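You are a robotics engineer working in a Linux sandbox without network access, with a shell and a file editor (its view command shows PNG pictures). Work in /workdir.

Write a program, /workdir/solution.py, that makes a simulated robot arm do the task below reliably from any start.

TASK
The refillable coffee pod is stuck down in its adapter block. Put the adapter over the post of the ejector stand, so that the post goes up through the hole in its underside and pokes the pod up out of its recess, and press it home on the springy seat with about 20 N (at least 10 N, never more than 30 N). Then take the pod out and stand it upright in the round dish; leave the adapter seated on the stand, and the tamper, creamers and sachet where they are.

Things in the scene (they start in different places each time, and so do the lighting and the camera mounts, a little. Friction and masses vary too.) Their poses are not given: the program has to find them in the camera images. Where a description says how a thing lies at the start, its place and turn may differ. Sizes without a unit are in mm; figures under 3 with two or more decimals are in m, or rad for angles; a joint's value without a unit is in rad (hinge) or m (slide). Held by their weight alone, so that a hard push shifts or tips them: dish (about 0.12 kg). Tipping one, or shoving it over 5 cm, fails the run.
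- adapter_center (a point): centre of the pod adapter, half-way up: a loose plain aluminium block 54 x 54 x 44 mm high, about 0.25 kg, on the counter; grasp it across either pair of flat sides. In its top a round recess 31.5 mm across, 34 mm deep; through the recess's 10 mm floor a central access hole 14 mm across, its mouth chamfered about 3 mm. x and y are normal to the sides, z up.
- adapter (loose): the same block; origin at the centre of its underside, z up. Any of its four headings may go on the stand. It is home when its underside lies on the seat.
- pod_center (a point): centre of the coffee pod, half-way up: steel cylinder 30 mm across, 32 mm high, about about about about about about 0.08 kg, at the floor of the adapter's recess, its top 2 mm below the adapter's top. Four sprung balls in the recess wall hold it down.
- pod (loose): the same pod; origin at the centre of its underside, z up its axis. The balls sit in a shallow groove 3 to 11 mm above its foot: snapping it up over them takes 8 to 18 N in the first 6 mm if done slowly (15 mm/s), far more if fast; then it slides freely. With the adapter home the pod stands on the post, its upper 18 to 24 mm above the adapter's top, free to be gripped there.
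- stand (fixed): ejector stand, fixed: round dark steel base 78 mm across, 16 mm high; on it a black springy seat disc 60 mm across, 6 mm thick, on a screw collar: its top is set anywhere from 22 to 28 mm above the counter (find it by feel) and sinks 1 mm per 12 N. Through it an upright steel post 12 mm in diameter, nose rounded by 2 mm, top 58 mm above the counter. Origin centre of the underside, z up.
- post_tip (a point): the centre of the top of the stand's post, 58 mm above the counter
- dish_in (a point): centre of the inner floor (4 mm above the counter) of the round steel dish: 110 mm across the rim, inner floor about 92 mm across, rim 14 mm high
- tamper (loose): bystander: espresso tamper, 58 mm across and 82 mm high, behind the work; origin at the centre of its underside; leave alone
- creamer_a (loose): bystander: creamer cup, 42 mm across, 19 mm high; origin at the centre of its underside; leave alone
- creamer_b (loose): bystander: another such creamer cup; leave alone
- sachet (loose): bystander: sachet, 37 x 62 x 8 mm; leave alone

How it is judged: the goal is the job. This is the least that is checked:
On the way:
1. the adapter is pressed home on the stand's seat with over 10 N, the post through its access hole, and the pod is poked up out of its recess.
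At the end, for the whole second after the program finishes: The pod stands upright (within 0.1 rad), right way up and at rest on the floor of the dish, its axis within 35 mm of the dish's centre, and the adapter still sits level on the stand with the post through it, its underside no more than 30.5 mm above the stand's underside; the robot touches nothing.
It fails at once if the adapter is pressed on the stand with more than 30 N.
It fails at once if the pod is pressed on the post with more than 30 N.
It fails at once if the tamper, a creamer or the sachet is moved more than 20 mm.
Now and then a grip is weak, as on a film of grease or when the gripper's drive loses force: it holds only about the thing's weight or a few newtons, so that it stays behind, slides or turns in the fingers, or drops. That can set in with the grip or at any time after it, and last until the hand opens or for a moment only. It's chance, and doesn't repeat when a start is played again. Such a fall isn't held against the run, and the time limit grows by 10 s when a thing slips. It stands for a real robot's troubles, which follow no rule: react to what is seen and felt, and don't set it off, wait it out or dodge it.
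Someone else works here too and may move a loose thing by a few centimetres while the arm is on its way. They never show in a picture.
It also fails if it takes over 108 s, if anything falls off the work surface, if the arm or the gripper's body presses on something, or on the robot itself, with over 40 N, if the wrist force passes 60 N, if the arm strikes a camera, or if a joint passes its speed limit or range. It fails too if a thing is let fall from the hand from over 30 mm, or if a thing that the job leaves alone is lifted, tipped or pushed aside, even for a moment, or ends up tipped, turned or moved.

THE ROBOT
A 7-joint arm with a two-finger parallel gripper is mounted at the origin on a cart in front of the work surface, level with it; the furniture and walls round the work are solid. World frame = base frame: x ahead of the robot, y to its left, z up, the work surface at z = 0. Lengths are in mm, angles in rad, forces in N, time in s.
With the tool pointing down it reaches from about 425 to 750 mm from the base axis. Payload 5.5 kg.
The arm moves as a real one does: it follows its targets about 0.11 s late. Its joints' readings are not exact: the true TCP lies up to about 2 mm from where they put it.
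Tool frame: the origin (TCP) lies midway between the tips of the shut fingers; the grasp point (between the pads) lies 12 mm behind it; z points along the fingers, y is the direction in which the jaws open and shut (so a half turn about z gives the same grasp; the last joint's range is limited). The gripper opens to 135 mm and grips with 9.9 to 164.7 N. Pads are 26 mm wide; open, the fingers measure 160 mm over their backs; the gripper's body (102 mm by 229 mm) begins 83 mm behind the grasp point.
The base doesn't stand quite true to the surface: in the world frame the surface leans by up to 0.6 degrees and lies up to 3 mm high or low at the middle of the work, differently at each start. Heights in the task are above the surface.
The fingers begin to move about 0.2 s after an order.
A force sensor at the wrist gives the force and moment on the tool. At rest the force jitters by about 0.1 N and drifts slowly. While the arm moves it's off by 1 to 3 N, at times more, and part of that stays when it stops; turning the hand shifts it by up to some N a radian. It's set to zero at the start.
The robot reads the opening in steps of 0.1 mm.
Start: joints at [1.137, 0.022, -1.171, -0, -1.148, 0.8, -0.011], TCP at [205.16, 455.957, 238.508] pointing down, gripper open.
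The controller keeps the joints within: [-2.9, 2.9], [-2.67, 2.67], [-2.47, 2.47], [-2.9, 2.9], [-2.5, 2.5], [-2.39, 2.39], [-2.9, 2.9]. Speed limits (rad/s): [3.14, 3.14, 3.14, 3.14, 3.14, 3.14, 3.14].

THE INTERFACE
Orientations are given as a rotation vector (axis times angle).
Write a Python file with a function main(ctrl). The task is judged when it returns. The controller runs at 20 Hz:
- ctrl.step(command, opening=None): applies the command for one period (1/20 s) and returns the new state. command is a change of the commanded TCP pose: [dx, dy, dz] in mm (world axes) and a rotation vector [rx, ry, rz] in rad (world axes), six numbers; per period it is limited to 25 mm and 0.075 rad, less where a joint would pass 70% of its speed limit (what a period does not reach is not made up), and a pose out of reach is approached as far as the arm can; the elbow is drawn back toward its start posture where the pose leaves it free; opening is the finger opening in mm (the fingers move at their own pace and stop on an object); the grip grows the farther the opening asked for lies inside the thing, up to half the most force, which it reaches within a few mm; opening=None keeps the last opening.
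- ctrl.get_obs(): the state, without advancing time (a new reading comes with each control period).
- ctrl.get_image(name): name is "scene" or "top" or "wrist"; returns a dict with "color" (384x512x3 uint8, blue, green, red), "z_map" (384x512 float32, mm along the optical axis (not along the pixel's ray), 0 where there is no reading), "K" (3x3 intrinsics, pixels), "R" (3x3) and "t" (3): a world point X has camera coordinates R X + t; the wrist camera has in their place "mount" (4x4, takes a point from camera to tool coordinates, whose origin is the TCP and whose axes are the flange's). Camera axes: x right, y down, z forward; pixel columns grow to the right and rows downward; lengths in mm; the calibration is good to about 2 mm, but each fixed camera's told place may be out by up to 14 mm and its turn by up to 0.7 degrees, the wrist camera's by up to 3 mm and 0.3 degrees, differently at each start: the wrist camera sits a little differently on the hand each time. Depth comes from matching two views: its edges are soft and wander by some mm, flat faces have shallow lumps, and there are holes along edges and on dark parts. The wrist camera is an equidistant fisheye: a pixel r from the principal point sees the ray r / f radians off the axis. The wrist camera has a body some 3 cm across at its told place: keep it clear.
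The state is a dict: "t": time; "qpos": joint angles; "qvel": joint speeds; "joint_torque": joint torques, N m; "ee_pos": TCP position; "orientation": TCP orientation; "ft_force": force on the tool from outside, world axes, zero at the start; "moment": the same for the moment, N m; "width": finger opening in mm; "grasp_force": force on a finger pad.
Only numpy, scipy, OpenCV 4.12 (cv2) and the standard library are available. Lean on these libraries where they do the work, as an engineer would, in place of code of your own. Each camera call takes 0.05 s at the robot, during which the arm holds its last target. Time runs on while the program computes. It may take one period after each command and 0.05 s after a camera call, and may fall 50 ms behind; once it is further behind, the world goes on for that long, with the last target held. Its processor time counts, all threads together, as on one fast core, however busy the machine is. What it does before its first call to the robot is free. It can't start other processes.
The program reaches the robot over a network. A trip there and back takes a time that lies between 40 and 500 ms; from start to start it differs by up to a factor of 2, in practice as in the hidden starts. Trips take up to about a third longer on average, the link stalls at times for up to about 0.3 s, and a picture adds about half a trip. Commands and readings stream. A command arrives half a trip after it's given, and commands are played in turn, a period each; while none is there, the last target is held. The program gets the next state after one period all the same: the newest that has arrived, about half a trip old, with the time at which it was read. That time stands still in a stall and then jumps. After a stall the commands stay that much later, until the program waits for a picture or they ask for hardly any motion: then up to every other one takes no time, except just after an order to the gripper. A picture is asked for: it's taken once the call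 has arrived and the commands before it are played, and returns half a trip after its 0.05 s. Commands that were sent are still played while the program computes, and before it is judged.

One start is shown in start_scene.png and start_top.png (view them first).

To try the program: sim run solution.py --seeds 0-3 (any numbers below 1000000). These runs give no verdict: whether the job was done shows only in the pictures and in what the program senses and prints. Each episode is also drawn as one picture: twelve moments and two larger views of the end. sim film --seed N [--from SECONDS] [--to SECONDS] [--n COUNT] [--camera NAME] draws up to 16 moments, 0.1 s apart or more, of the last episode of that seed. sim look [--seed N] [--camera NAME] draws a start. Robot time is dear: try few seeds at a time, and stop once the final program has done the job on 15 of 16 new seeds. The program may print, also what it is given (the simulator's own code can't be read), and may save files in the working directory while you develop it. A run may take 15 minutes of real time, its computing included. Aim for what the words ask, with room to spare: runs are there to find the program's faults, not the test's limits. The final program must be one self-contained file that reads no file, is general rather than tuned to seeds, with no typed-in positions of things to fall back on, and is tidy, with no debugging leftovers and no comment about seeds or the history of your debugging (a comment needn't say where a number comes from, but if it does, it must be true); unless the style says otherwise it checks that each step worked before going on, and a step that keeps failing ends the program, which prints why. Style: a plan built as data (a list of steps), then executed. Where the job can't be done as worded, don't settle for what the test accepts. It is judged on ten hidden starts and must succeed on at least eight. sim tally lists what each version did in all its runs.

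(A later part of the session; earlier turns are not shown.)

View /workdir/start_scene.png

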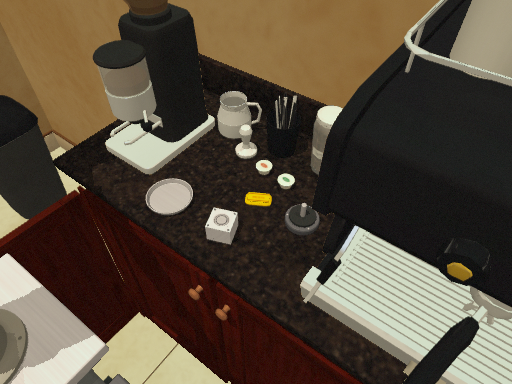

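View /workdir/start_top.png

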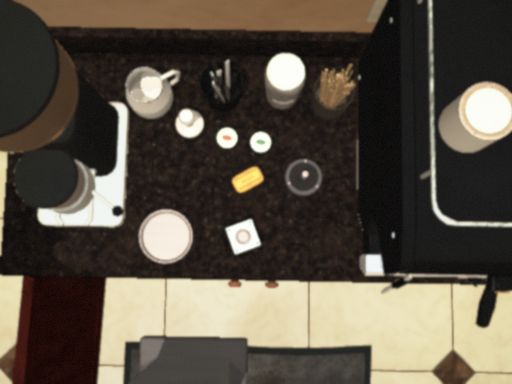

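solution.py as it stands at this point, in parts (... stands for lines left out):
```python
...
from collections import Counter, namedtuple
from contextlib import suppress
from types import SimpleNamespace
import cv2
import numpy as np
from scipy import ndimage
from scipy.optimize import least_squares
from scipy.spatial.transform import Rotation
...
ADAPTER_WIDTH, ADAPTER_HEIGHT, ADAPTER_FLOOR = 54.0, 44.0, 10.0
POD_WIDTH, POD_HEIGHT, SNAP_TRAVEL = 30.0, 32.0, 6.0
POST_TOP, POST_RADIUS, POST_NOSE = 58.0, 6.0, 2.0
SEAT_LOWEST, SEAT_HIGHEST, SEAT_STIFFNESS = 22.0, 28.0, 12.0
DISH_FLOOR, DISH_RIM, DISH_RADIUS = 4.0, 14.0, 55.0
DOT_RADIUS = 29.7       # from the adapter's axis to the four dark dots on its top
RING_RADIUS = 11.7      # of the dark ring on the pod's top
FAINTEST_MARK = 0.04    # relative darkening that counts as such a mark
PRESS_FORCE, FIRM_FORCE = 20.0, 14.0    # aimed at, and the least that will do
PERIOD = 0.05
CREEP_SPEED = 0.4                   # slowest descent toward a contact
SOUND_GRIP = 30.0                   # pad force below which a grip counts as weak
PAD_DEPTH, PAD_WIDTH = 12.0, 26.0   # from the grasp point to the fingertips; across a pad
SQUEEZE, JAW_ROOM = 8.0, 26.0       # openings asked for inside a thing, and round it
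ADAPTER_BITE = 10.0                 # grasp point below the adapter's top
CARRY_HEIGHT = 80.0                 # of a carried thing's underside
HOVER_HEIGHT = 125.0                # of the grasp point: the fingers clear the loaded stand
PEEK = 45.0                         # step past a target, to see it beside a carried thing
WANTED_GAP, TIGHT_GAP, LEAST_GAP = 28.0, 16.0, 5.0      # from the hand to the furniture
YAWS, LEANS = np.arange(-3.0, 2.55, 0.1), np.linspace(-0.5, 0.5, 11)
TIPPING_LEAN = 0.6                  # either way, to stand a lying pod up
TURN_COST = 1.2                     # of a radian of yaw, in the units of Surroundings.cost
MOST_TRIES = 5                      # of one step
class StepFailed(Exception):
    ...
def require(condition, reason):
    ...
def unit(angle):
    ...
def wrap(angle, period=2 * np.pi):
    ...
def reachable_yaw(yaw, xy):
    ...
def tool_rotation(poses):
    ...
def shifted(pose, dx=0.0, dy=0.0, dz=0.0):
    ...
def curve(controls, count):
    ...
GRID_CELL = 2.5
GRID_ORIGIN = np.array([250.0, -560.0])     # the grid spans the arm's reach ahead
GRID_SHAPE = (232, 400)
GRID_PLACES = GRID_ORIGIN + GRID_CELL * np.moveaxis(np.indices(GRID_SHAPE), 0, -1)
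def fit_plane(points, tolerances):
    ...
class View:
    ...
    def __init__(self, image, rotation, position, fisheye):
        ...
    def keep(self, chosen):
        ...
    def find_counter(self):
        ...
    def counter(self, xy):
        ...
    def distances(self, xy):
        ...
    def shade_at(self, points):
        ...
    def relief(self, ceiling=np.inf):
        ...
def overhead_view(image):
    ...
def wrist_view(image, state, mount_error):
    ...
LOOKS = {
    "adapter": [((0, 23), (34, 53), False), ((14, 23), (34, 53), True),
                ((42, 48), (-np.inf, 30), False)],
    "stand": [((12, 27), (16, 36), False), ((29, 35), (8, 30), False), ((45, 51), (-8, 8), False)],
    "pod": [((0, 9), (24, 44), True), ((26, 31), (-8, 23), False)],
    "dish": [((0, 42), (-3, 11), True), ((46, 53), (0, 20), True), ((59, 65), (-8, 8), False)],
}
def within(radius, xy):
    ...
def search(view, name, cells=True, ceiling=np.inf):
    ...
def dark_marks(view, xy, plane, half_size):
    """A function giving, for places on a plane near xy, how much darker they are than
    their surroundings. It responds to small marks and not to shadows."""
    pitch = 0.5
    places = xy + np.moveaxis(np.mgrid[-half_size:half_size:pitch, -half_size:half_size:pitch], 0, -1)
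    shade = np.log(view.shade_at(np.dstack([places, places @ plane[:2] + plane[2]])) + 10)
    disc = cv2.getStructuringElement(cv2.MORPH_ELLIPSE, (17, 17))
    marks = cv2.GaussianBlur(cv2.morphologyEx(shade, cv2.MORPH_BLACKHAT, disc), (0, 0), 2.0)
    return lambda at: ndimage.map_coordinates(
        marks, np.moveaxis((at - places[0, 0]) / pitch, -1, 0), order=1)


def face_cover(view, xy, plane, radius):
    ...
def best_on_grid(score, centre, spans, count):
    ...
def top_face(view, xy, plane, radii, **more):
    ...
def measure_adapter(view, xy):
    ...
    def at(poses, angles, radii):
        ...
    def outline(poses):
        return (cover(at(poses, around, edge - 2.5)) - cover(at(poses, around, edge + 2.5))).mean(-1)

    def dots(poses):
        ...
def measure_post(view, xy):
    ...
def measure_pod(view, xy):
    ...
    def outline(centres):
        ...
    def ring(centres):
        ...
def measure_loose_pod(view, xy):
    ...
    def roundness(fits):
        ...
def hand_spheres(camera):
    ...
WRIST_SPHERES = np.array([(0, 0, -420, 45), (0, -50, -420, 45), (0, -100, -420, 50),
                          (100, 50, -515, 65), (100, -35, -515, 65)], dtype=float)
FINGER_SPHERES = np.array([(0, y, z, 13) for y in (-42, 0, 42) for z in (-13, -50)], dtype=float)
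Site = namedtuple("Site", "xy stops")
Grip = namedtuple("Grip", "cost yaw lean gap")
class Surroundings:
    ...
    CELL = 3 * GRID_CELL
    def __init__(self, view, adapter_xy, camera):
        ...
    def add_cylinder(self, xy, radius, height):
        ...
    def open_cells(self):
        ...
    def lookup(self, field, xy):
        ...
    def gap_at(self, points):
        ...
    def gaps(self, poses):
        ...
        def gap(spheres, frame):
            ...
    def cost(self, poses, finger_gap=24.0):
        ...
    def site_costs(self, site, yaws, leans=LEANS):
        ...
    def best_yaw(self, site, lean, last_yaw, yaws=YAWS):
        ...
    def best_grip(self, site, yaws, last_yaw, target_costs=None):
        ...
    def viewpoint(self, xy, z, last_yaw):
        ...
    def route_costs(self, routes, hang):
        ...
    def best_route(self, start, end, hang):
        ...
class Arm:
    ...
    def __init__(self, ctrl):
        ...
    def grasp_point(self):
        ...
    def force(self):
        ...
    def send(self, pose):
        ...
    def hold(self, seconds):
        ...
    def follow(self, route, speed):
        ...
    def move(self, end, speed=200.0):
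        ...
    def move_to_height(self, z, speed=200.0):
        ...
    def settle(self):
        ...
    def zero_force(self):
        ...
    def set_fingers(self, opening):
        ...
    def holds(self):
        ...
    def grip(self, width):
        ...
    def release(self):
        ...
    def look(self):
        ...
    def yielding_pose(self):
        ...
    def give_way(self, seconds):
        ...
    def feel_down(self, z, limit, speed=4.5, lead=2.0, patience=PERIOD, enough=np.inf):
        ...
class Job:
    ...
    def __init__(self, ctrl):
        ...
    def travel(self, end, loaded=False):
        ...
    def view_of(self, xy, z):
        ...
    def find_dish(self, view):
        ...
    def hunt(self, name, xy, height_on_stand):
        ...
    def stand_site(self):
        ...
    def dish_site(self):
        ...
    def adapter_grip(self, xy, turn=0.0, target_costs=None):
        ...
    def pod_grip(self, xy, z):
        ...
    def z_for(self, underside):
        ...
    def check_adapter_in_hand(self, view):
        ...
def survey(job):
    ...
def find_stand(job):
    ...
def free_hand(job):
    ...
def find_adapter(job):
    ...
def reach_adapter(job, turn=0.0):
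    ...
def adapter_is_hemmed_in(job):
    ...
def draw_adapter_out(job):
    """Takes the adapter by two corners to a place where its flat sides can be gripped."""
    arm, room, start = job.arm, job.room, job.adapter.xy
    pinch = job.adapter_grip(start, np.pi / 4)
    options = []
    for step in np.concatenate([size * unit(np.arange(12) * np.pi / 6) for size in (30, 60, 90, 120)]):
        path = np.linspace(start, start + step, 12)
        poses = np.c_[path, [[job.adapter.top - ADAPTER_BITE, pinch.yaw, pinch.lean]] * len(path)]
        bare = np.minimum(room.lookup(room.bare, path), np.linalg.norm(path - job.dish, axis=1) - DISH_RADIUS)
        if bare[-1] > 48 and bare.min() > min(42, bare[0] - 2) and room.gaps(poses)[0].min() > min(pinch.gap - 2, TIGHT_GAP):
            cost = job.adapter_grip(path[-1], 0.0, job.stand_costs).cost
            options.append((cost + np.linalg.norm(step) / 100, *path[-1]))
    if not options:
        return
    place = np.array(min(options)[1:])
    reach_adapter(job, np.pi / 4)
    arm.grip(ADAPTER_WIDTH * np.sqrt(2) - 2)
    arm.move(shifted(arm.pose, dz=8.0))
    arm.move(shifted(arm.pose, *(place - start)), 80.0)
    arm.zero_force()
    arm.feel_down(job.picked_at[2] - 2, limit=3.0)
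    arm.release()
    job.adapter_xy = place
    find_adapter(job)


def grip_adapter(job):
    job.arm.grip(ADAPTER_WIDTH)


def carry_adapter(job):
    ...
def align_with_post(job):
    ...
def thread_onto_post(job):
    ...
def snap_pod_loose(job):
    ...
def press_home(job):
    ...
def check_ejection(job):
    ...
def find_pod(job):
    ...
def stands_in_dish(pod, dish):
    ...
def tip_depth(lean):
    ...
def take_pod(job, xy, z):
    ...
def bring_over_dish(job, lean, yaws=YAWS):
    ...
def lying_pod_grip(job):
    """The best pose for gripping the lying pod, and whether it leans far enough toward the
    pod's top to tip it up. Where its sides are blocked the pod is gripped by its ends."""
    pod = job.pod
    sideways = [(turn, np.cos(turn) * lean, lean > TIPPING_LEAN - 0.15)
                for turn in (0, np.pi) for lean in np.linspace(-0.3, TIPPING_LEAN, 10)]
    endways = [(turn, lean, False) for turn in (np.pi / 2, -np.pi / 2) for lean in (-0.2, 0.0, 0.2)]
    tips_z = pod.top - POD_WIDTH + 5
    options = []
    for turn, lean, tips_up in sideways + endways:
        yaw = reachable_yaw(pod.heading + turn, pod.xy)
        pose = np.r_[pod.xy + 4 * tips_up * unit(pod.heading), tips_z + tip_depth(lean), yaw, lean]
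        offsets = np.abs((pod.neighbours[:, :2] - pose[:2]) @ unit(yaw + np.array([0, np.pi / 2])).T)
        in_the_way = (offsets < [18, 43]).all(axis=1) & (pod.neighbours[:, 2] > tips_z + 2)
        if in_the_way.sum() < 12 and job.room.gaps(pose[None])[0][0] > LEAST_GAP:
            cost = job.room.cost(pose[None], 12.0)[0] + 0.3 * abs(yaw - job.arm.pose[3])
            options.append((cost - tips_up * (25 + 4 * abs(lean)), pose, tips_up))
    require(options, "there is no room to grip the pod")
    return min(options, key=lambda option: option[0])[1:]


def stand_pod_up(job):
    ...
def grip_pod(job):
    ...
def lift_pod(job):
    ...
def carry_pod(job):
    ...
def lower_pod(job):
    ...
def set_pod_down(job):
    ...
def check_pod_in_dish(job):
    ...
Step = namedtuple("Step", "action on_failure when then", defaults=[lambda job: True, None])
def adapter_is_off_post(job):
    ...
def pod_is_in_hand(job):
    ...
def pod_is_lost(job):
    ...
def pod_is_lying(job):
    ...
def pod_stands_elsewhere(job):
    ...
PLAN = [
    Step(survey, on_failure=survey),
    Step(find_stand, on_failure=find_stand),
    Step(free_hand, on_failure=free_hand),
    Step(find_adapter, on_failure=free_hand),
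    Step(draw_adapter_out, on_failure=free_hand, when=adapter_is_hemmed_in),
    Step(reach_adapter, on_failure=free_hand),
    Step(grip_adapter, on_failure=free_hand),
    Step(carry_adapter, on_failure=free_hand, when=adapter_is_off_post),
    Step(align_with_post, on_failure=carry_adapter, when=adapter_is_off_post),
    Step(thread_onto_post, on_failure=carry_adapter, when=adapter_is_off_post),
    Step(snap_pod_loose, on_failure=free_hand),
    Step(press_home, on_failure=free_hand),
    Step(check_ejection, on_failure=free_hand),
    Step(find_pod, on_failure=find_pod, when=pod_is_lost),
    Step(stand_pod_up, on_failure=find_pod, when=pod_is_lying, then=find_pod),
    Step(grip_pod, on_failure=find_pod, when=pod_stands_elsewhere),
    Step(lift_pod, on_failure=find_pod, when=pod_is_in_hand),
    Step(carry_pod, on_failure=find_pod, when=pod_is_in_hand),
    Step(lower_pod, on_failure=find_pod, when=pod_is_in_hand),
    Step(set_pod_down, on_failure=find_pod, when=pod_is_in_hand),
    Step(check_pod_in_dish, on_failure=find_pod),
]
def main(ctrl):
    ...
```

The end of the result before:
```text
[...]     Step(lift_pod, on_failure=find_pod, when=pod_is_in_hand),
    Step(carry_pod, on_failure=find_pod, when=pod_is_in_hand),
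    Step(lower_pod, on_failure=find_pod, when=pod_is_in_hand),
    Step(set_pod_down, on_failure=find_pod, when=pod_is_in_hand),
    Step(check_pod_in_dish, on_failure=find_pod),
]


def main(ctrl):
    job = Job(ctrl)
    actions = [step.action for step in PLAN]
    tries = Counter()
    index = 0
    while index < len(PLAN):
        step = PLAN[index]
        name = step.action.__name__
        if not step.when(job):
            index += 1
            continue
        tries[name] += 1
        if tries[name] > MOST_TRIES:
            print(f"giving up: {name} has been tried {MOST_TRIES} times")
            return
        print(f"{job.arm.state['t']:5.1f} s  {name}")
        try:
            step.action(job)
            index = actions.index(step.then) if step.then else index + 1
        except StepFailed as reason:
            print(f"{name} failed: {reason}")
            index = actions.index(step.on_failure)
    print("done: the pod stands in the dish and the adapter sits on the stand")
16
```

```bash
cd /workdir; python3 - <<'E'
s=open('solution.py').read()
def rep(a,b):
    global s
    assert a in s,a
    s=s.replace(a,b)
rep('''    job.arm.grip(ADAPTER_WIDTH)
''','''    """Grips the adapter. One that has sunk onto the seat is raised, ready to be pressed."""
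    arm = job.arm
    arm.grip(ADAPTER_WIDTH)
    if job.on_post and arm.pose[2] < job.z_for(SEAT_HIGHEST + 3):
        arm.move(shifted(arm.pose, dz=8.0), 15.0)
        arm.zero_force()
''')
rep('''    for step in np.concatenate([size * unit(np.arange(12) * np.pi / 6) for size in (30, 60, 90, 120)]):
''','''    directions = unit(np.arange(12) * np.pi / 6)
    for step in np.concatenate([size * directions for size in (30, 60, 90, 120)]):
''')
rep('''        bare = np.minimum(room.lookup(room.bare, path), np.linalg.norm(path - job.dish, axis=1) - DISH_RADIUS)
        if bare[-1] > 48 and bare.min() > min(42, bare[0] - 2) and room.gaps(poses)[0].min() > min(pinch.gap - 2, TIGHT_GAP):
''','''        to_dish = np.linalg.norm(path - job.dish, axis=1) - DISH_RADIUS
        bare = np.minimum(room.lookup(room.bare, path), to_dish)
        lane_is_free = bare[-1] > 48 and bare.min() > min(42, bare[0] - 2)
        if lane_is_free and room.gaps(poses)[0].min() > min(pinch.gap - 2, TIGHT_GAP):
''')
rep('''    if not options:
        return
''','''    if not options:
        print("no better place is within reach, so the adapter is gripped where it is")
        return
''')
rep('''    places = xy + np.moveaxis(np.mgrid[-half_size:half_size:pitch, -half_size:half_size:pitch], 0, -1)
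''','''    steps = slice(-half_size, half_size, pitch)
    places = xy + np.moveaxis(np.mgrid[steps, steps], 0, -1)
''')
rep('''        return (cover(at(poses, around, edge - 2.5)) - cover(at(poses, around, edge + 2.5))).mean(-1)
''','''        inside, outside = at(poses, around, edge - 2.5), at(poses, around, edge + 2.5)
        return (cover(inside) - cover(outside)).mean(-1)
''')
open('solution.py','w').write(s)
E
sed -n 318,810p solution.py; awk 'length>100{print FILENAME": "FNR}' solution.py | tr '\n' ' '
cat > t13.py <<'E'
import pickle,glob
from solution import *
from collections import Counter
C=Counter()
for f in sorted(glob.glob('data/run_157*'))+sorted(glob.glob('data/run_158*')):
    log,ims=pickle.load(open(f,'rb'));n,im,o=ims[4];v=wrist_view(im,o,np.zeros(3));a=measure_adapter(v,search(v,'adapter'))
    for r in (10,16,22,30,40):
        for d in unit(np.arange(6)*1.05):
            try: b=measure_adapter(v,a.xy+r*d);C[r,'noticed' if np.linalg.norm(b.xy-a.xy-r*d)>7 or abs(wrap(b.heading-a.heading,np.pi/2))>.1 else 'MISSED']+=1
            except StepFailed: C[r,'noticed']+=1
print(C)
E
python3 t13.py
```

```text
    """Centre, height and slope of the upper face of a pod that stands near xy, and whether
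    that face shows the ring that marks the pod's top."""
    close = view.points[view.distances(xy) < 11]
    require(len(close) > 40, "the pod is not where it should be")
    plane = fit_plane(close[close[:, 2] > np.percentile(close[:, 2], 90) - 8], (8, 3, 1.5))
    cover, darkness = face_cover(view, xy, plane, 30), dark_marks(view, xy, plane, 32)
    circle = unit(np.linspace(0, 2 * np.pi, 36, endpoint=False))

    def outline(centres):
        inside, outside = (centres[..., None, :] + (POD_WIDTH / 2 + off) * circle for off in (-2.5, 2.5))
        return (cover(inside) - cover(outside)).mean(-1)

    def ring(centres):
        return darkness(centres[..., None, :] + RING_RADIUS * circle)

    xy = best_on_grid(outline, xy, (9, 9), 37)
    refined = best_on_grid(lambda centres: np.sqrt(ring(centres)).sum(-1), xy, (3, 3), 25)
    ringed = np.percentile(ring(refined), 25) > FAINTEST_MARK
    require(ringed or outline(xy) > 0.55, "no end of the pod is in view")
    return top_face(view, refined if ringed else xy, plane, (0, 11), ringed=ringed, lying=False)


def measure_loose_pod(view, xy):
    """Measures a pod near xy that may stand or lie. For one that lies, heading is the
    direction from its foot to its top, told by the groove's edge near the foot."""
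    radius = POD_WIDTH / 2
    close = view.points[view.distances(xy) < 12]
    require(len(close) > 40, "the pod is not where it should be")
    top = np.percentile(close[:, 2], 85)
    for _ in range(2):
        xy = view.points[(view.distances(xy) < 21) & (np.abs(view.points[:, 2] - top) < 4), :2].mean(axis=0)
    close = view.points[(view.distances(xy) < 12) & (np.abs(view.points[:, 2] - top) < 9)]
    close = close[::len(close) // 150 + 1] - [*xy, top - radius]

    def roundness(fits):
        across = unit(fits[:, 0] + np.pi / 2) @ close[:, :2].T - fits[:, 1:2]
        return -np.minimum(np.abs(np.hypot(across, close[:, 2] - fits[:, 2:]) - radius), 2).mean(axis=1)

    fit = best_on_grid(roundness, (0, 0, 0), (np.pi / 2, 6, 1.5), 17)
    fit = best_on_grid(roundness, fit, (0.2, 1, 0.5), 13)
    design = np.c_[close[:, :2], np.ones(len(close))]
    unevenness = np.abs(design @ fit_plane(close, (9, 3)) - close[:, 2])
    if np.minimum(unevenness, 2).mean() < -roundness(fit[None])[0]:
        return measure_pod(view, xy)

    axis, across = np.r_[unit(fit[0]), 0], np.r_[unit(fit[0] + np.pi / 2), 0]
    centre = np.r_[xy, top - radius + fit[2]] + fit[1] * across
    local = (view.points[view.distances(xy) < 26] - centre) @ np.c_[axis, across, [0, 0, 1]]
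    ridge = local[(np.abs(local[:, 1]) < 6) & (np.abs(local[:, 2] - radius) < 3.5), 0]
    require(len(ridge) > 30, "the pod's side is not in view")
    centre = centre + axis * np.percentile(ridge, [3, 97]).mean()
    along, angles = np.linspace(-12, 12, 49), np.linspace(-0.7, 0.7, 21)[:, None]
    arc = radius * (np.sin(angles) * across + np.cos(angles) * [0, 0, 1])
    shades = np.log(view.shade_at(centre + along[:, None, None] * axis + arc) + 10)
    line = np.median(ndimage.gaussian_filter1d(shades, 1.8, axis=0, order=2, mode="nearest"), axis=1)
    groove = along[np.where(np.abs(np.abs(along) - 5) < 3.5, line, -np.inf).argmax()]
    local = (view.points - centre) @ np.c_[axis, across]
    others = (view.distances(xy) < 60) & (np.abs(local) > [POD_HEIGHT / 2 + 4, radius + 3]).any(axis=1)
    return SimpleNamespace(xy=centre[:2], top=centre[2] + radius, lying=True,
                           neighbours=view.points[others],
                           heading=fit[0] + (np.pi if groove > 0 else 0.0))


# ---------------------------------------------------------------- keeping clear

def hand_spheres(camera):
    """Spheres (x, y, z, radius) in the tool frame that outline the hand above the fingers."""
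    rim = [(x, y) for x in (-35, 35) for y in np.linspace(-115, 115, 9)] + [(0, -115), (0, 115)]
    body = [(x, y, z, 0) for x, y in rim for z in (-95, -170, -245)]
    body += [(0, y, -95, 0) for y in np.linspace(-85, 85, 5)]
    bracket, neck = (-50, 0, -120, 25), (0, 0, -330, 35)
    return np.array(body + [bracket, neck, (*camera, 24)], dtype=float)


# The wrist's drums do not turn with the hand: (toward the base, to the left, along the tool, radius).
WRIST_SPHERES = np.array([(0, 0, -420, 45), (0, -50, -420, 45), (0, -100, -420, 50),
                          (100, 50, -515, 65), (100, -35, -515, 65)], dtype=float)
FINGER_SPHERES = np.array([(0, y, z, 13) for y in (-42, 0, 42) for z in (-13, -50)], dtype=float)


# Where the hand has work: stops are (height of the grasp point, distance past xy along the yaw).
Site = namedtuple("Site", "xy stops")
Grip = namedtuple("Grip", "cost yaw lean gap")


class Surroundings:
    """Distance to whatever stands on the counter, and hand poses and routes chosen by it."""

    CELL = 3 * GRID_CELL

    def __init__(self, view, adapter_xy, camera):
        seen, bright = view.relief()
        height = np.nan_to_num(seen).clip(0, None).astype(np.float32)
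        height = cv2.medianBlur(cv2.morphologyEx(height, cv2.MORPH_CLOSE, np.ones((5, 5))), 3)
        adapter = within(45, adapter_xy) & (height < 60)
        height[adapter] = 0.0
        on_counter = ndimage.binary_closing(np.abs(seen) < 30, np.ones((7, 7)))
        bare = on_counter & (height < 9) & ~ndimage.binary_opening(bright) | adapter
        counter = ndimage.binary_fill_holes(on_counter | (height > 9))
        self.inland = ndimage.distance_transform_edt(counter, sampling=GRID_CELL)
        self.bare = ndimage.distance_transform_edt(bare, sampling=GRID_CELL)
        height = ndimage.maximum_filter(height, 3)[::3, ::3, None]
        solid = (height > np.arange(0.0, 640.0, self.CELL) - 4) & (height > 10)
        self.distance = ndimage.distance_transform_edt(~solid, sampling=self.CELL) - self.CELL / 2
        self.origin = np.r_[GRID_ORIGIN, 0.0]
        self.hand = hand_spheres(camera)

    def add_cylinder(self, xy, radius, height):
        cells = self.origin + self.CELL * np.moveaxis(np.indices(self.distance.shape), 0, -1)
        beside = np.linalg.norm(cells[..., :2] - xy, axis=-1) - radius
        above = cells[..., 2] - self.origin[2] - height
        self.distance = np.minimum(self.distance, np.hypot(beside.clip(0), above.clip(0)))

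    def open_cells(self):
        """The grid cells in which the survey saw nothing of any height."""
        return self.gap_at(np.dstack([GRID_PLACES, np.full(GRID_SHAPE, 18.0)])) > 4

    def lookup(self, field, xy):
        """Values of bare or inland: how far the bare counter, or the counter, extends round xy."""
        cells = np.moveaxis((xy - self.origin[:2]) / GRID_CELL, -1, 0)
        return ndimage.map_coordinates(field, cells, order=1)

    def gap_at(self, points):
        cells = np.moveaxis((points - self.origin) / self.CELL, -1, 0)
        return ndimage.map_coordinates(self.distance, cells, order=1, mode="nearest")

    def gaps(self, poses):
        """For each pose: the clearance of hand and wrist, that of the fingers, the wrist's
        distance from the base axis, and the last joint's turn."""
        axes = tool_rotation(poses).as_matrix().transpose(0, 2, 1)
        tcp = poses[:, :3] + PAD_DEPTH * axes[:, 2]
        wrist = tcp + WRIST_SPHERES[0, 2] * axes[:, 2]
        left = np.cross(wrist * [1, 1, 0], axes[:, 2])
        left /= np.linalg.norm(left, axis=1, keepdims=True)
        wrist_axes = np.stack([np.cross(left, axes[:, 2]), left, axes[:, 2]], axis=1)

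        def gap(spheres, frame):
            return (self.gap_at(tcp[:, None] + spheres[:, :3] @ frame) - spheres[:, 3]).min(axis=1)

        twist = np.arccos((left * axes[:, 1]).sum(axis=1).clip(-1, 1))
        return (np.minimum(gap(self.hand, axes), gap(WRIST_SPHERES, wrist_axes)),
                gap(FINGER_SPHERES, axes), np.hypot(wrist[:, 0], wrist[:, 1]), twist)

    def cost(self, poses, finger_gap=24.0):
        """Penalty for crowding, for the limits of reach, and for the last joint's range."""
        body, fingers, radius, twist = self.gaps(poses)
        excesses = [(WANTED_GAP - body) / 6, 2 * LEAST_GAP - body, (finger_gap - fingers) / 9,
                    (380 - radius) / 25, (radius - 715) / 10, (twist - 2.5) / 0.05]
        return sum(np.maximum(excess, 0) ** 2 for excess in excesses)

    def site_costs(self, site, yaws, leans=LEANS):
        """The cost of working at a site, for each lean (rows) and yaw (columns)."""
        lean, yaw = (grid.ravel() for grid in np.meshgrid(leans, yaws, indexing="ij"))
        costs = [self.cost(np.c_[site.xy + past * unit(yaw), np.full(len(yaw), z), yaw, lean], 12.0)
                 for z, past in site.stops]
        return np.max(costs, axis=0).reshape(len(leans), len(yaws))

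    def best_yaw(self, site, lean, last_yaw, yaws=YAWS):
        """The best of the given yaws for working at a site with the given lean."""
        cost = self.site_costs(site, yaws, [lean])[0] + TURN_COST * np.abs(yaws - last_yaw)
        return yaws[cost.argmin()]

    def best_grip(self, site, yaws, last_yaw, target_costs=None):
        """The best of the given yaws, and the best lean, for taking a thing at a site.

        To be put down level it needs the same lean at its target, hence that site's costs.
        """
        cost = self.site_costs(site, yaws) + TURN_COST / 2 * np.abs(yaws - last_yaw)
        cost += np.maximum(10 * LEANS, -16 * LEANS)[:, None]
        if target_costs is not None:
            cost += (target_costs[:, None] + TURN_COST * np.abs(yaws[:, None] - YAWS)).min(axis=2)
        row, column = np.unravel_index(cost.argmin(), cost.shape)
        poses = np.array([(*site.xy, z, yaws[column], LEANS[row]) for z, _ in site.stops])
        return Grip(cost.min(), yaws[column], LEANS[row], self.gaps(poses)[0].min())

    def viewpoint(self, xy, z, last_yaw):
        """A roomy upright pose from which the wrist camera sees the place xy."""
        poses = np.array([(*(xy + ahead * unit(yaw) + aside * unit(yaw + np.pi / 2)), z, yaw, 0.0)
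                          for yaw in np.arange(-2.2, 2.0, 0.2)
                          for ahead in (40, 80, 120) for aside in (-80, -40, 0, 40, 80)])
        room = np.minimum(self.gaps(poses)[0], 2 * WANTED_GAP)
        cost = self.cost(poses) - room / 10 + 0.5 * np.abs(poses[:, 3] - last_yaw)
        return poses[(cost + np.linalg.norm(poses[:, :2] - xy, axis=1) / 100).argmin()]

    def route_costs(self, routes, hang):
        """The cost of each route. A thing that hangs by hang below the grasp point is kept
        level, away from the counter's edge and not over other things, where there is room."""
        poses = routes.reshape(-1, 5)
        cost = self.cost(poses)
        ends = routes[0, [0, -1]]
        cost += np.maximum(ends[:, 2].min() - poses[:, 2], 0) ** 2 / 4
        if hang is not None:
            underside = poses[:, :3] - [0, 0, hang]
            cost += np.maximum(40 - self.gap_at(underside + [0, 0, 10]), 0) ** 2 / 60
            cost += 0.04 * np.maximum(35 - self.gap_at(underside * [1, 1, 0]), 0)
            cost += np.maximum(70 - self.lookup(self.inland, poses[:, :2]), 0) ** 2 / 150
            cost += 6 * np.abs(poses[:, 4] - ends[0, 4]) + np.abs(poses[:, 2] - ends[0, 2]) / 40
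        cost = cost.reshape(len(routes), -1)[:, 1:-1]
        length = np.linalg.norm(np.diff(routes, axis=1) * [1, 1, 1, 100, 400], axis=2).sum(axis=1)
        return cost.mean(axis=1) + 0.3 * cost.max(axis=1) + length / 500

    def best_route(self, start, end, hang):
        """Poses along a clear curve from start to end, found by the cross-entropy method."""
        random = np.random.default_rng(0)
        best = np.linspace(start, end, 4)
        mean, spread = best, np.outer([0, 1, 1, 0], [110, 110, 60, 0.7, 0.3])
        if hang is None and self.cost(curve(best, 30)).max() < 0.3:
            return curve(best, 60)
        for _ in range(7):
            tries = mean + spread * random.standard_normal((90, 4, 5))
            tries[:2] = best, mean
            elite = tries[self.route_costs(curve(tries, 22), hang).argsort()[:10]]
            best, mean, spread = elite[0], elite.mean(axis=0), 0.7 * elite.std(axis=0) + 0.25 * spread
        return curve(best, 60)


# ---------------------------------------------------------------- moving

class Arm:
    """Streams poses to the controller and keeps its newest state."""

    def __init__(self, ctrl):
        self.ctrl = ctrl
        self.state = ctrl.get_obs()
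        self.tcp = np.array(self.state["ee_pos"])
        self.rotation = Rotation.from_rotvec(self.state["orientation"])
        x_axis = self.rotation.apply([1, 0, 0])
        self.pose = np.r_[self.grasp_point(), np.arctan2(-x_axis[1], -x_axis[0]), 0.0]
        self.opening = None
        self.force_zero = np.zeros(3)
        self.mount_error = np.zeros(3)      # of the wrist camera's told place, in the tool frame
        self.sag = 0.0                      # height read minus height asked for, at rest
        self.gripping = False
        self.held_at = None                 # where the fingers last held something

    def grasp_point(self):
        """Where the newest reading puts the grasp point."""
        rotation = Rotation.from_rotvec(self.state["orientation"])
        return self.state["ee_pos"] - rotation.apply([0, 0, PAD_DEPTH])

    def force(self):
        return self.state["ft_force"] - self.force_zero

    def send(self, pose):
        rotation = tool_rotation(pose)
        tcp = pose[:3] + rotation.apply([0, 0, PAD_DEPTH])
        command = np.r_[tcp - self.tcp, (rotation * self.rotation.inv()).as_rotvec()]
        self.state = self.ctrl.step(command, self.opening)
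        self.pose, self.tcp, self.rotation = pose, tcp, rotation
        if self.holds():
            self.held_at = self.grasp_point()[:2]

    def hold(self, seconds):
        """Stays put and returns the mean force."""
        forces = []
        for _ in range(round(seconds / PERIOD)):
            self.send(self.pose)
            forces.append(self.force())
        return np.mean(forces, axis=0)

    def follow(self, route, speed):
        """Eases along a list of poses."""
        legs = np.diff(route, axis=0)
        progress = np.r_[0, np.linalg.norm(legs / [speed, speed, speed, 0.9, 0.35], axis=1).cumsum()]
        seconds = max(progress[-1], np.sqrt(np.linalg.norm(legs[:, :3], axis=1).sum() / 200), 0.2)
        phase = np.linspace(0, np.pi, int(seconds / PERIOD) + 2)[1:]
        for along in progress[-1] * (1 - np.cos(phase)) / 2:
            self.send(np.array([np.interp(along, progress, axis) for axis in route.T]))

    def move(self, end, speed=200.0):
        self.follow(np.array([self.pose, end]), speed)

    def move_to_height(self, z, speed=200.0):
        self.move(shifted(self.pose, dz=z - self.pose[2]), speed)

    def settle(self):
        """Waits until the readings show the arm at rest at its target."""
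        for _ in range(60):
            before = self.state
            self.send(self.pose)
            elapsed = self.state["t"] - before["t"]
            still = np.linalg.norm(self.state["ee_pos"] - before["ee_pos"]) < 2.5 * elapsed
            if still and np.linalg.norm(self.state["ee_pos"] - self.tcp) < 3.0:
                self.sag = self.grasp_point()[2] - self.pose[2]
                return
        raise StepFailed("the arm does not reach its target")

    def zero_force(self):
        self.settle()
        self.force_zero = self.force_zero + self.hold(0.25)

    def set_fingers(self, opening):
        """Orders an opening and waits until the fingers reach it or bear on something."""
        self.opening = opening
        closing = opening < self.state["width"]
        for _ in range(40):
            self.send(self.pose)
            arrived = abs(self.state["width"] - opening) < 1.5
            if arrived or (closing and self.state["grasp_force"] > SOUND_GRIP):
                break
        self.hold(0.15)

    def holds(self):
        """Whether something keeps the closed fingers apart."""
        return self.gripping and self.state["width"] > self.opening + SQUEEZE / 2

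    def grip(self, width):
        """Closes on a thing of the given width, and opens again if the grip is not sound."""
        self.set_fingers(width - SQUEEZE)
        self.gripping, self.held_at = True, self.pose[:2]
        self.give_way(0.3)
        sound = self.holds() and self.state["width"] < width + 4
        if not (sound and self.state["grasp_force"] > SOUND_GRIP):
            self.release()
            raise StepFailed("the grip is weak" if sound else "the fingers closed badly")

    def release(self):
        """Opens the fingers and rises clear."""
        if self.gripping:
            self.gripping = False
            self.set_fingers(self.opening + SQUEEZE + JAW_ROOM)
        if self.pose[2] < HOVER_HEIGHT:
            self.move_to_height(HOVER_HEIGHT + 5)

    def look(self):
        self.settle()
        image = self.ctrl.get_image("wrist")
        self.hold(PERIOD)
        return wrist_view(image, self.state, self.mount_error)

    def yielding_pose(self):
        """The target, given way a little to a sideways force."""
        sideways = self.force()[:2]
        size = np.linalg.norm(sideways)
        return shifted(self.pose, *sideways / max(size, 1e-6) * np.clip(0.01 * (size - 2.0), 0, 0.06))

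    def give_way(self, seconds):
        for _ in range(round(seconds / PERIOD)):
            self.send(self.yielding_pose())

    def feel_down(self, z, limit, speed=4.5, lead=2.0, patience=PERIOD, enough=np.inf):
        """Lowers the grasp point, giving way sideways. Returns False on reaching z, and True
        if the upward force stands at limit for patience seconds, or stops rising above enough.

        But for a slow creep, the target is at most lead ahead of the newest reading, and less
        as the force grows. That bounds the force whatever the delay on the link.
        """
        blocked = 0
        risen_to, risen_at = -np.inf, self.pose[2]
        while self.pose[2] > z:
            force = self.force()[2]
            if force > risen_to + 0.7:
                risen_to, risen_at = force, self.pose[2]
            blocked = blocked + 1 if force >= limit else 0
            if blocked * PERIOD >= patience or (force > enough and risen_at - self.pose[2] > 0.35):
                return True
            ahead = self.grasp_point()[2] - self.sag - self.pose[2]
            room = min(lead, 0.8 + (limit - force) / SEAT_STIFFNESS) - ahead
            drop = 0.0 if blocked else np.clip(room, CREEP_SPEED * PERIOD, speed * PERIOD)
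            self.send(shifted(self.yielding_pose(), dz=-drop))
        return False


# ---------------------------------------------------------------- the job's steps

class Job:
    """The arm, and what is known so far about the things."""

    def __init__(self, ctrl):
        self.ctrl, self.arm = ctrl, Arm(ctrl)
        self.room = None                                # the Surroundings
        self.stand = self.dish = None                   # places
        self.adapter = self.pod = None                  # last measurements
        self.adapter_xy = self.pod_xy = None            # where to look for them
        self.counter_z = 0.0                            # at the place last worked at
        self.hang = 0.0                                 # grasp point above the held underside
        self.picked_at = None                           # pose in which the adapter was taken
        self.stand_costs = None                         # of each lean and yaw at the stand
        self.on_post = False                            # whether the adapter is threaded on
        self.pod_has_fallen = False

    def travel(self, end, loaded=False):
        """Moves to a pose by a route that keeps clear of the surroundings."""
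        route = self.room.best_route(self.arm.pose, end, self.hang if loaded else None)
        gaps, _, _, twist = self.room.gaps(route)
        require(gaps.min() >= min(LEAST_GAP, gaps[0]), "there is no room for the hand")
        require(twist.max() < 2.8, "the last joint cannot turn that far")
        self.arm.follow(route, 130.0 if loaded else 230.0)

    def view_of(self, xy, z):
        self.travel(self.room.viewpoint(xy, z, min(self.arm.pose[3], 0.5)))
        return self.arm.look()

    def find_dish(self, view):
        self.dish = search(view, "dish", within(100, self.dish), ceiling=DISH_RIM + 8)

    def hunt(self, name, xy, height_on_stand):
        """Looks for a loose thing, first at xy, then round about. Returns the view, the thing's
        place, and whether it is on the stand, where it would rise above height_on_stand."""
        middle = (self.stand + self.dish) / 2
        for place, z in ((xy, 160.0), (middle, 260.0), (middle + [-60, -90], 260.0),
                         (middle + [60, 60], 260.0)):
            view = self.view_of(place, z)
            with suppress(StepFailed):
                self.find_dish(view)
            raised = (view.distances(self.stand) < 38) & (view.heights > height_on_stand)
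            if raised.sum() > 120:
                return view, np.median(view.points[raised, :2], axis=0), True
            with suppress(StepFailed):
                return view, search(view, name, self.room.open_cells()), False
        raise StepFailed(f"the {name} is nowhere to be seen")

    def stand_site(self):
        hang = ADAPTER_HEIGHT - ADAPTER_BITE
        return Site(self.stand, [(self.counter_z + SEAT_LOWEST + hang, 0.0),
                                 (self.counter_z + CARRY_HEIGHT + hang, 0.0),
                                 (self.counter_z + CARRY_HEIGHT + hang, PEEK)])

    def dish_site(self):
        return Site(self.dish, [(self.counter_z + DISH_FLOOR + POD_HEIGHT - 5, 0.0),
                                (self.counter_z + CARRY_HEIGHT + POD_HEIGHT, 0.0),
                                (self.counter_z + CARRY_HEIGHT + POD_HEIGHT, PEEK)])

    def adapter_grip(self, xy, turn=0.0, target_costs=None):
        """The best grip on the adapter at xy, with the jaws turned from its flat sides."""
        site = Site(xy, [(self.adapter.top - ADAPTER_BITE, 0.0), (HOVER_HEIGHT, 0.0)])
        yaws = reachable_yaw(self.adapter.heading + turn + np.arange(4) * np.pi / 2, xy)
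        return self.room.best_grip(site, yaws, self.arm.pose[3], target_costs)

    def pod_grip(self, xy, z):
        """The best grip on an upright pod at xy, with the grasp point near z."""
        site = Site(xy, [(z, 0.0), (HOVER_HEIGHT, 0.0)])
        dish_costs = self.room.site_costs(self.dish_site(), YAWS)
        return self.room.best_grip(site, YAWS, self.arm.pose[3], dish_costs)

    def z_for(self, underside):
        """Height of the grasp point that puts the held underside so far above the counter."""
        return self.counter_z + underside + self.hang

    def check_adapter_in_hand(self, view):
        """Measures how the adapter hangs in the fingers, and fails if it hangs badly."""
        require(self.arm.holds(), "the adapter fell from the fingers")
        require(self.arm.state["grasp_force"] > SOUND_GRIP, "the grip on the adapter is weak")
        self.adapter = measure_adapter(view, self.arm.pose[:2])
        bite = self.adapter.top - self.arm.pose[2]
        require(ADAPTER_BITE - 10 < bite < ADAPTER_BITE + 5, "the adapter slid in the fingers")
        require(self.adapter.slope < 0.06, "the adapter turned in the fingers")
        self.hang = ADAPTER_HEIGHT - bite


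def survey(job):
    view = overhead_view(job.ctrl.get_image("top"))
    camera = job.ctrl.get_image("wrist")["mount"][:3, 3]
    job.adapter_xy, job.stand, job.dish = (search(view, name) for name in ("adapter", "stand", "dish"))
    job.room = Surroundings(view, job.adapter_xy, camera)


def find_stand(job):
    """The stand cannot move, so it ties the overhead survey to the wrist camera."""
    job.arm.opening = ADAPTER_WIDTH + JAW_ROOM
    view = job.view_of(job.stand, 200.0)
    post = measure_post(view, search(view, "stand", within(50, job.stand)))
    shift = post - job.stand
    job.stand, job.dish, job.adapter_xy = post, job.dish + shift, job.adapter_xy + shift
    job.counter_z = view.counter(post)
    job.room.origin = np.r_[job.room.origin[:2] + shift, job.counter_z]
    job.stand_costs = job.room.site_costs(job.stand_site(), YAWS)


def free_hand(job):
    """Puts back an adapter that still hangs in the fingers, and lets go."""
    arm = job.arm
    if arm.holds() and not job.on_post:
        job.travel(shifted(job.picked_at, dz=arm.pose[2] - job.picked_at[2]), loaded=True)
        arm.move_to_height(job.picked_at[2] + ADAPTER_BITE + PAD_DEPTH + 3)
        arm.zero_force()
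        arm.feel_down(job.picked_at[2] - 2, limit=3.0)
    if arm.gripping:
        job.adapter_xy = arm.held_at
    arm.release()


def find_adapter(job):
    view, xy, job.on_post = job.hunt("adapter", job.adapter_xy, POST_TOP + 4)
    job.adapter_xy = job.stand if job.on_post else xy
    job.adapter = measure_adapter(view, job.adapter_xy)
    require(job.adapter.slope < 0.35, "the adapter does not lie level")
    middle = view.points[view.distances(job.adapter.xy) < 10, 2]
    require(np.mean(middle < job.adapter.top - 5) < 0.2, "the adapter lies upside down")


def reach_adapter(job, turn=0.0):
    """Lowers the open fingers round the adapter, having seen from just above it that it
solution.py: 327 solution.py: 348 solution.py: 354 solution.py: 372 solution.py: 375 solution.py: 392 solution.py: 530 solution.py: 581 solution.py: 652 solution.py: 771 solution.py: 1021 Counter({(10, 'noticed'): 48, (16, 'noticed'): 48, (22, 'noticed'): 48, (30, 'noticed'): 48, (40, 'noticed'): 48})
```

```bash
cd /workdir; python3 - <<'E'
s=open('solution.py').read()
def rep(a,b):
    global s
    assert a in s,a
    s=s.replace(a,b)
rep('''        inside, outside = (centres[..., None, :] + (POD_WIDTH / 2 + off) * circle for off in (-2.5, 2.5))
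        return (cover(inside) - cover(outside)).mean(-1)
''','''        edge = centres[..., None, :] + POD_WIDTH / 2 * circle
        return (cover(edge - 2.5 * circle) - cover(edge + 2.5 * circle)).mean(-1)
''')
rep('''    for _ in range(2):
        xy = view.points[(view.distances(xy) < 21) & (np.abs(view.points[:, 2] - top) < 4), :2].mean(axis=0)
    close = view.points[(view.distances(xy) < 12) & (np.abs(view.points[:, 2] - top) < 9)]
''','''    off_top = np.abs(view.points[:, 2] - top)
    for _ in range(2):
        xy = view.points[(view.distances(xy) < 21) & (off_top < 4), :2].mean(axis=0)
    close = view.points[(view.distances(xy) < 12) & (off_top < 9)]
''')
rep('''        return -np.minimum(np.abs(np.hypot(across, close[:, 2] - fits[:, 2:]) - radius), 2).mean(axis=1)
''','''        misfit = np.abs(np.hypot(across, close[:, 2] - fits[:, 2:]) - radius)
        return -np.minimum(misfit, 2).mean(axis=1)
''')
rep('''    line = np.median(ndimage.gaussian_filter1d(shades, 1.8, axis=0, order=2, mode="nearest"), axis=1)
''','''    dips = ndimage.gaussian_filter1d(shades, 1.8, axis=0, order=2, mode="nearest")
    line = np.median(dips, axis=1)
''')
rep('''    others = (view.distances(xy) < 60) & (np.abs(local) > [POD_HEIGHT / 2 + 4, radius + 3]).any(axis=1)
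''','''    others = (np.abs(local) > [POD_HEIGHT / 2 + 4, radius + 3]).any(axis=1)
''')
rep('neighbours=view.points[others],','neighbours=view.points[others & (view.distances(xy) < 60)],')
rep("# The wrist's drums do not turn with the hand: (toward the base, to the left, along the tool, radius).","# The wrist's drums, which do not turn with the hand:\n# (toward the base, to the left, along the tool, radius).")
rep('''            best, mean, spread = elite[0], elite.mean(axis=0), 0.7 * elite.std(axis=0) + 0.25 * spread
''','''            best, mean = elite[0], elite.mean(axis=0)
            spread = 0.7 * elite.std(axis=0) + 0.25 * spread
''')
rep('''        progress = np.r_[0, np.linalg.norm(legs / [speed, speed, speed, 0.9, 0.35], axis=1).cumsum()]
''','''        rates = [speed, speed, speed, 0.9, 0.35]
        progress = np.r_[0, np.linalg.norm(legs / rates, axis=1).cumsum()]
''')
rep('''        return shifted(self.pose, *sideways / max(size, 1e-6) * np.clip(0.01 * (size - 2.0), 0, 0.06))
''','''        step = np.clip(0.01 * (size - 2.0), 0, 0.06)
        return shifted(self.pose, *sideways / max(size, 1e-6) * step)
''')
rep('''    job.adapter_xy, job.stand, job.dish = (search(view, name) for name in ("adapter", "stand", "dish"))
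''','''    job.adapter_xy = search(view, "adapter")
    job.stand, job.dish = search(view, "stand"), search(view, "dish")
''')
rep('''        offsets = np.abs((pod.neighbours[:, :2] - pose[:2]) @ unit(yaw + np.array([0, np.pi / 2])).T)
''','''        hand_axes = unit(yaw + np.array([0, np.pi / 2]))
        offsets = np.abs((pod.neighbours[:, :2] - pose[:2]) @ hand_axes.T)
''')
rep('self.adapter_xy = self.pod_xy = None            # where to look for them','self.adapter_xy = None                          # where to look for the adapter')
rep('''            if raised.sum() > 120:''','''            raised &= view.heights < height_on_stand + 35
            if raised.sum() > 120:''')
open('solution.py','w').write(s)
E
cat > t14.py <<'E'
import pickle,glob
from solution import *
out=[]
for f in sorted(glob.glob('data/run_1[4-6]*')):
    log,ims=pickle.load(open(f,'rb'));v=wrist_view(*ims[2][1:],np.zeros(3));S=measure_post(v,search(v,'stand'));v=wrist_view(*ims[3][1:],np.zeros(3))
    out.append(int(((v.distances(S)<38)&(v.heights>62)&(v.heights<97)).sum()))
print(out)
E
python3 t14.py; python3 -m pyflakes solution.py; wc -l solution.py; sim run solution.py --seeds 100-107 > f1.txt; grep -v " s  " f1.txt | grep -v "printed\|drawn" | cut -c1-190
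```

```text
[0, 0, 20, 0, 0, 0, 0, 0, 0, 0, 3, 16, 0, 23, 0, 0, 0, 12, 0, 0, 0, 0, 0, 0, 0, 0, 0, 0, 0, 0, 0, 0, 0, 0, 0]
1190 solution.py
seed 100: ran (52.3 s, 0.72 s of it while the program computed)
  peaks (forces smoothed over 0.04 s; joint_speed as a share of its limit): {'wrist_N': 17.83, 'joint_speed': 0.29}
    pressed home with 20.1 N
    done: the pod stands in the dish and the adapter sits on the stand
seed 101: ran (60.12 s, 0.88 s of it while the program computed)
  peaks (forces smoothed over 0.04 s; joint_speed as a share of its limit): {'wrist_N': 17.24, 'joint_speed': 0.36}
    pressed home with 19.6 N
    done: the pod stands in the dish and the adapter sits on the stand
seed 102: ran (51.73 s, 0.66 s of it while the program computed)
  peaks (forces smoothed over 0.04 s; joint_speed as a share of its limit): {'wrist_N': 15.38, 'joint_speed': 0.42}; upsets: ['dish was moved 26 mm at 3.9 s']
    pressed home with 18.5 N
    done: the pod stands in the dish and the adapter sits on the stand
seed 103: ran (62.88 s, 0.79 s of it while the program computed)
  peaks (forces smoothed over 0.04 s; joint_speed as a share of its limit): {'wrist_N': 17.45, 'joint_speed': 0.43}; upsets: ['dish was moved 18 mm at 3.5 s']
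    pressed home with 19.9 N
    done: the pod stands in the dish and the adapter sits on the stand
seed 104: ran (54.53 s, 0.53 s of it while the program computed)
  peaks (forces smoothed over 0.04 s; joint_speed as a share of its limit): {'wrist_N': 17.23, 'joint_speed': 0.38}
    pressed home with 19.1 N
    done: the pod stands in the dish and the adapter sits on the stand
seed 105: ran (55.83 s, 0.8 s of it while the program computed)
  peaks (forces smoothed over 0.04 s; joint_speed as a share of its limit): {'wrist_N': 16.05, 'joint_speed': 0.42}; upsets: ['dish was moved 29 mm at 7.4 s']
    pressed home with 19.1 N
    done: the pod stands in the dish and the adapter sits on the stand
seed 106: ran (58.03 s, 0.66 s of it while the program computed)
  peaks (forces smoothed over 0.04 s; joint_speed as a share of its limit): {'wrist_N': 15.63, 'joint_speed': 0.43}
    pressed home with 19.5 N
    done: the pod stands in the dish and the adapter sits on the stand
seed 107: ran (67.26 s, 0.74 s of it while the program computed)
  peaks (forces smoothed over 0.04 s; joint_speed as a share of its limit): {'wrist_N': 15.25, 'joint_speed': 0.41}
    pressed home with 18.1 N
    done: the pod stands in the dish and the adapter sits on the stand
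8 run
```

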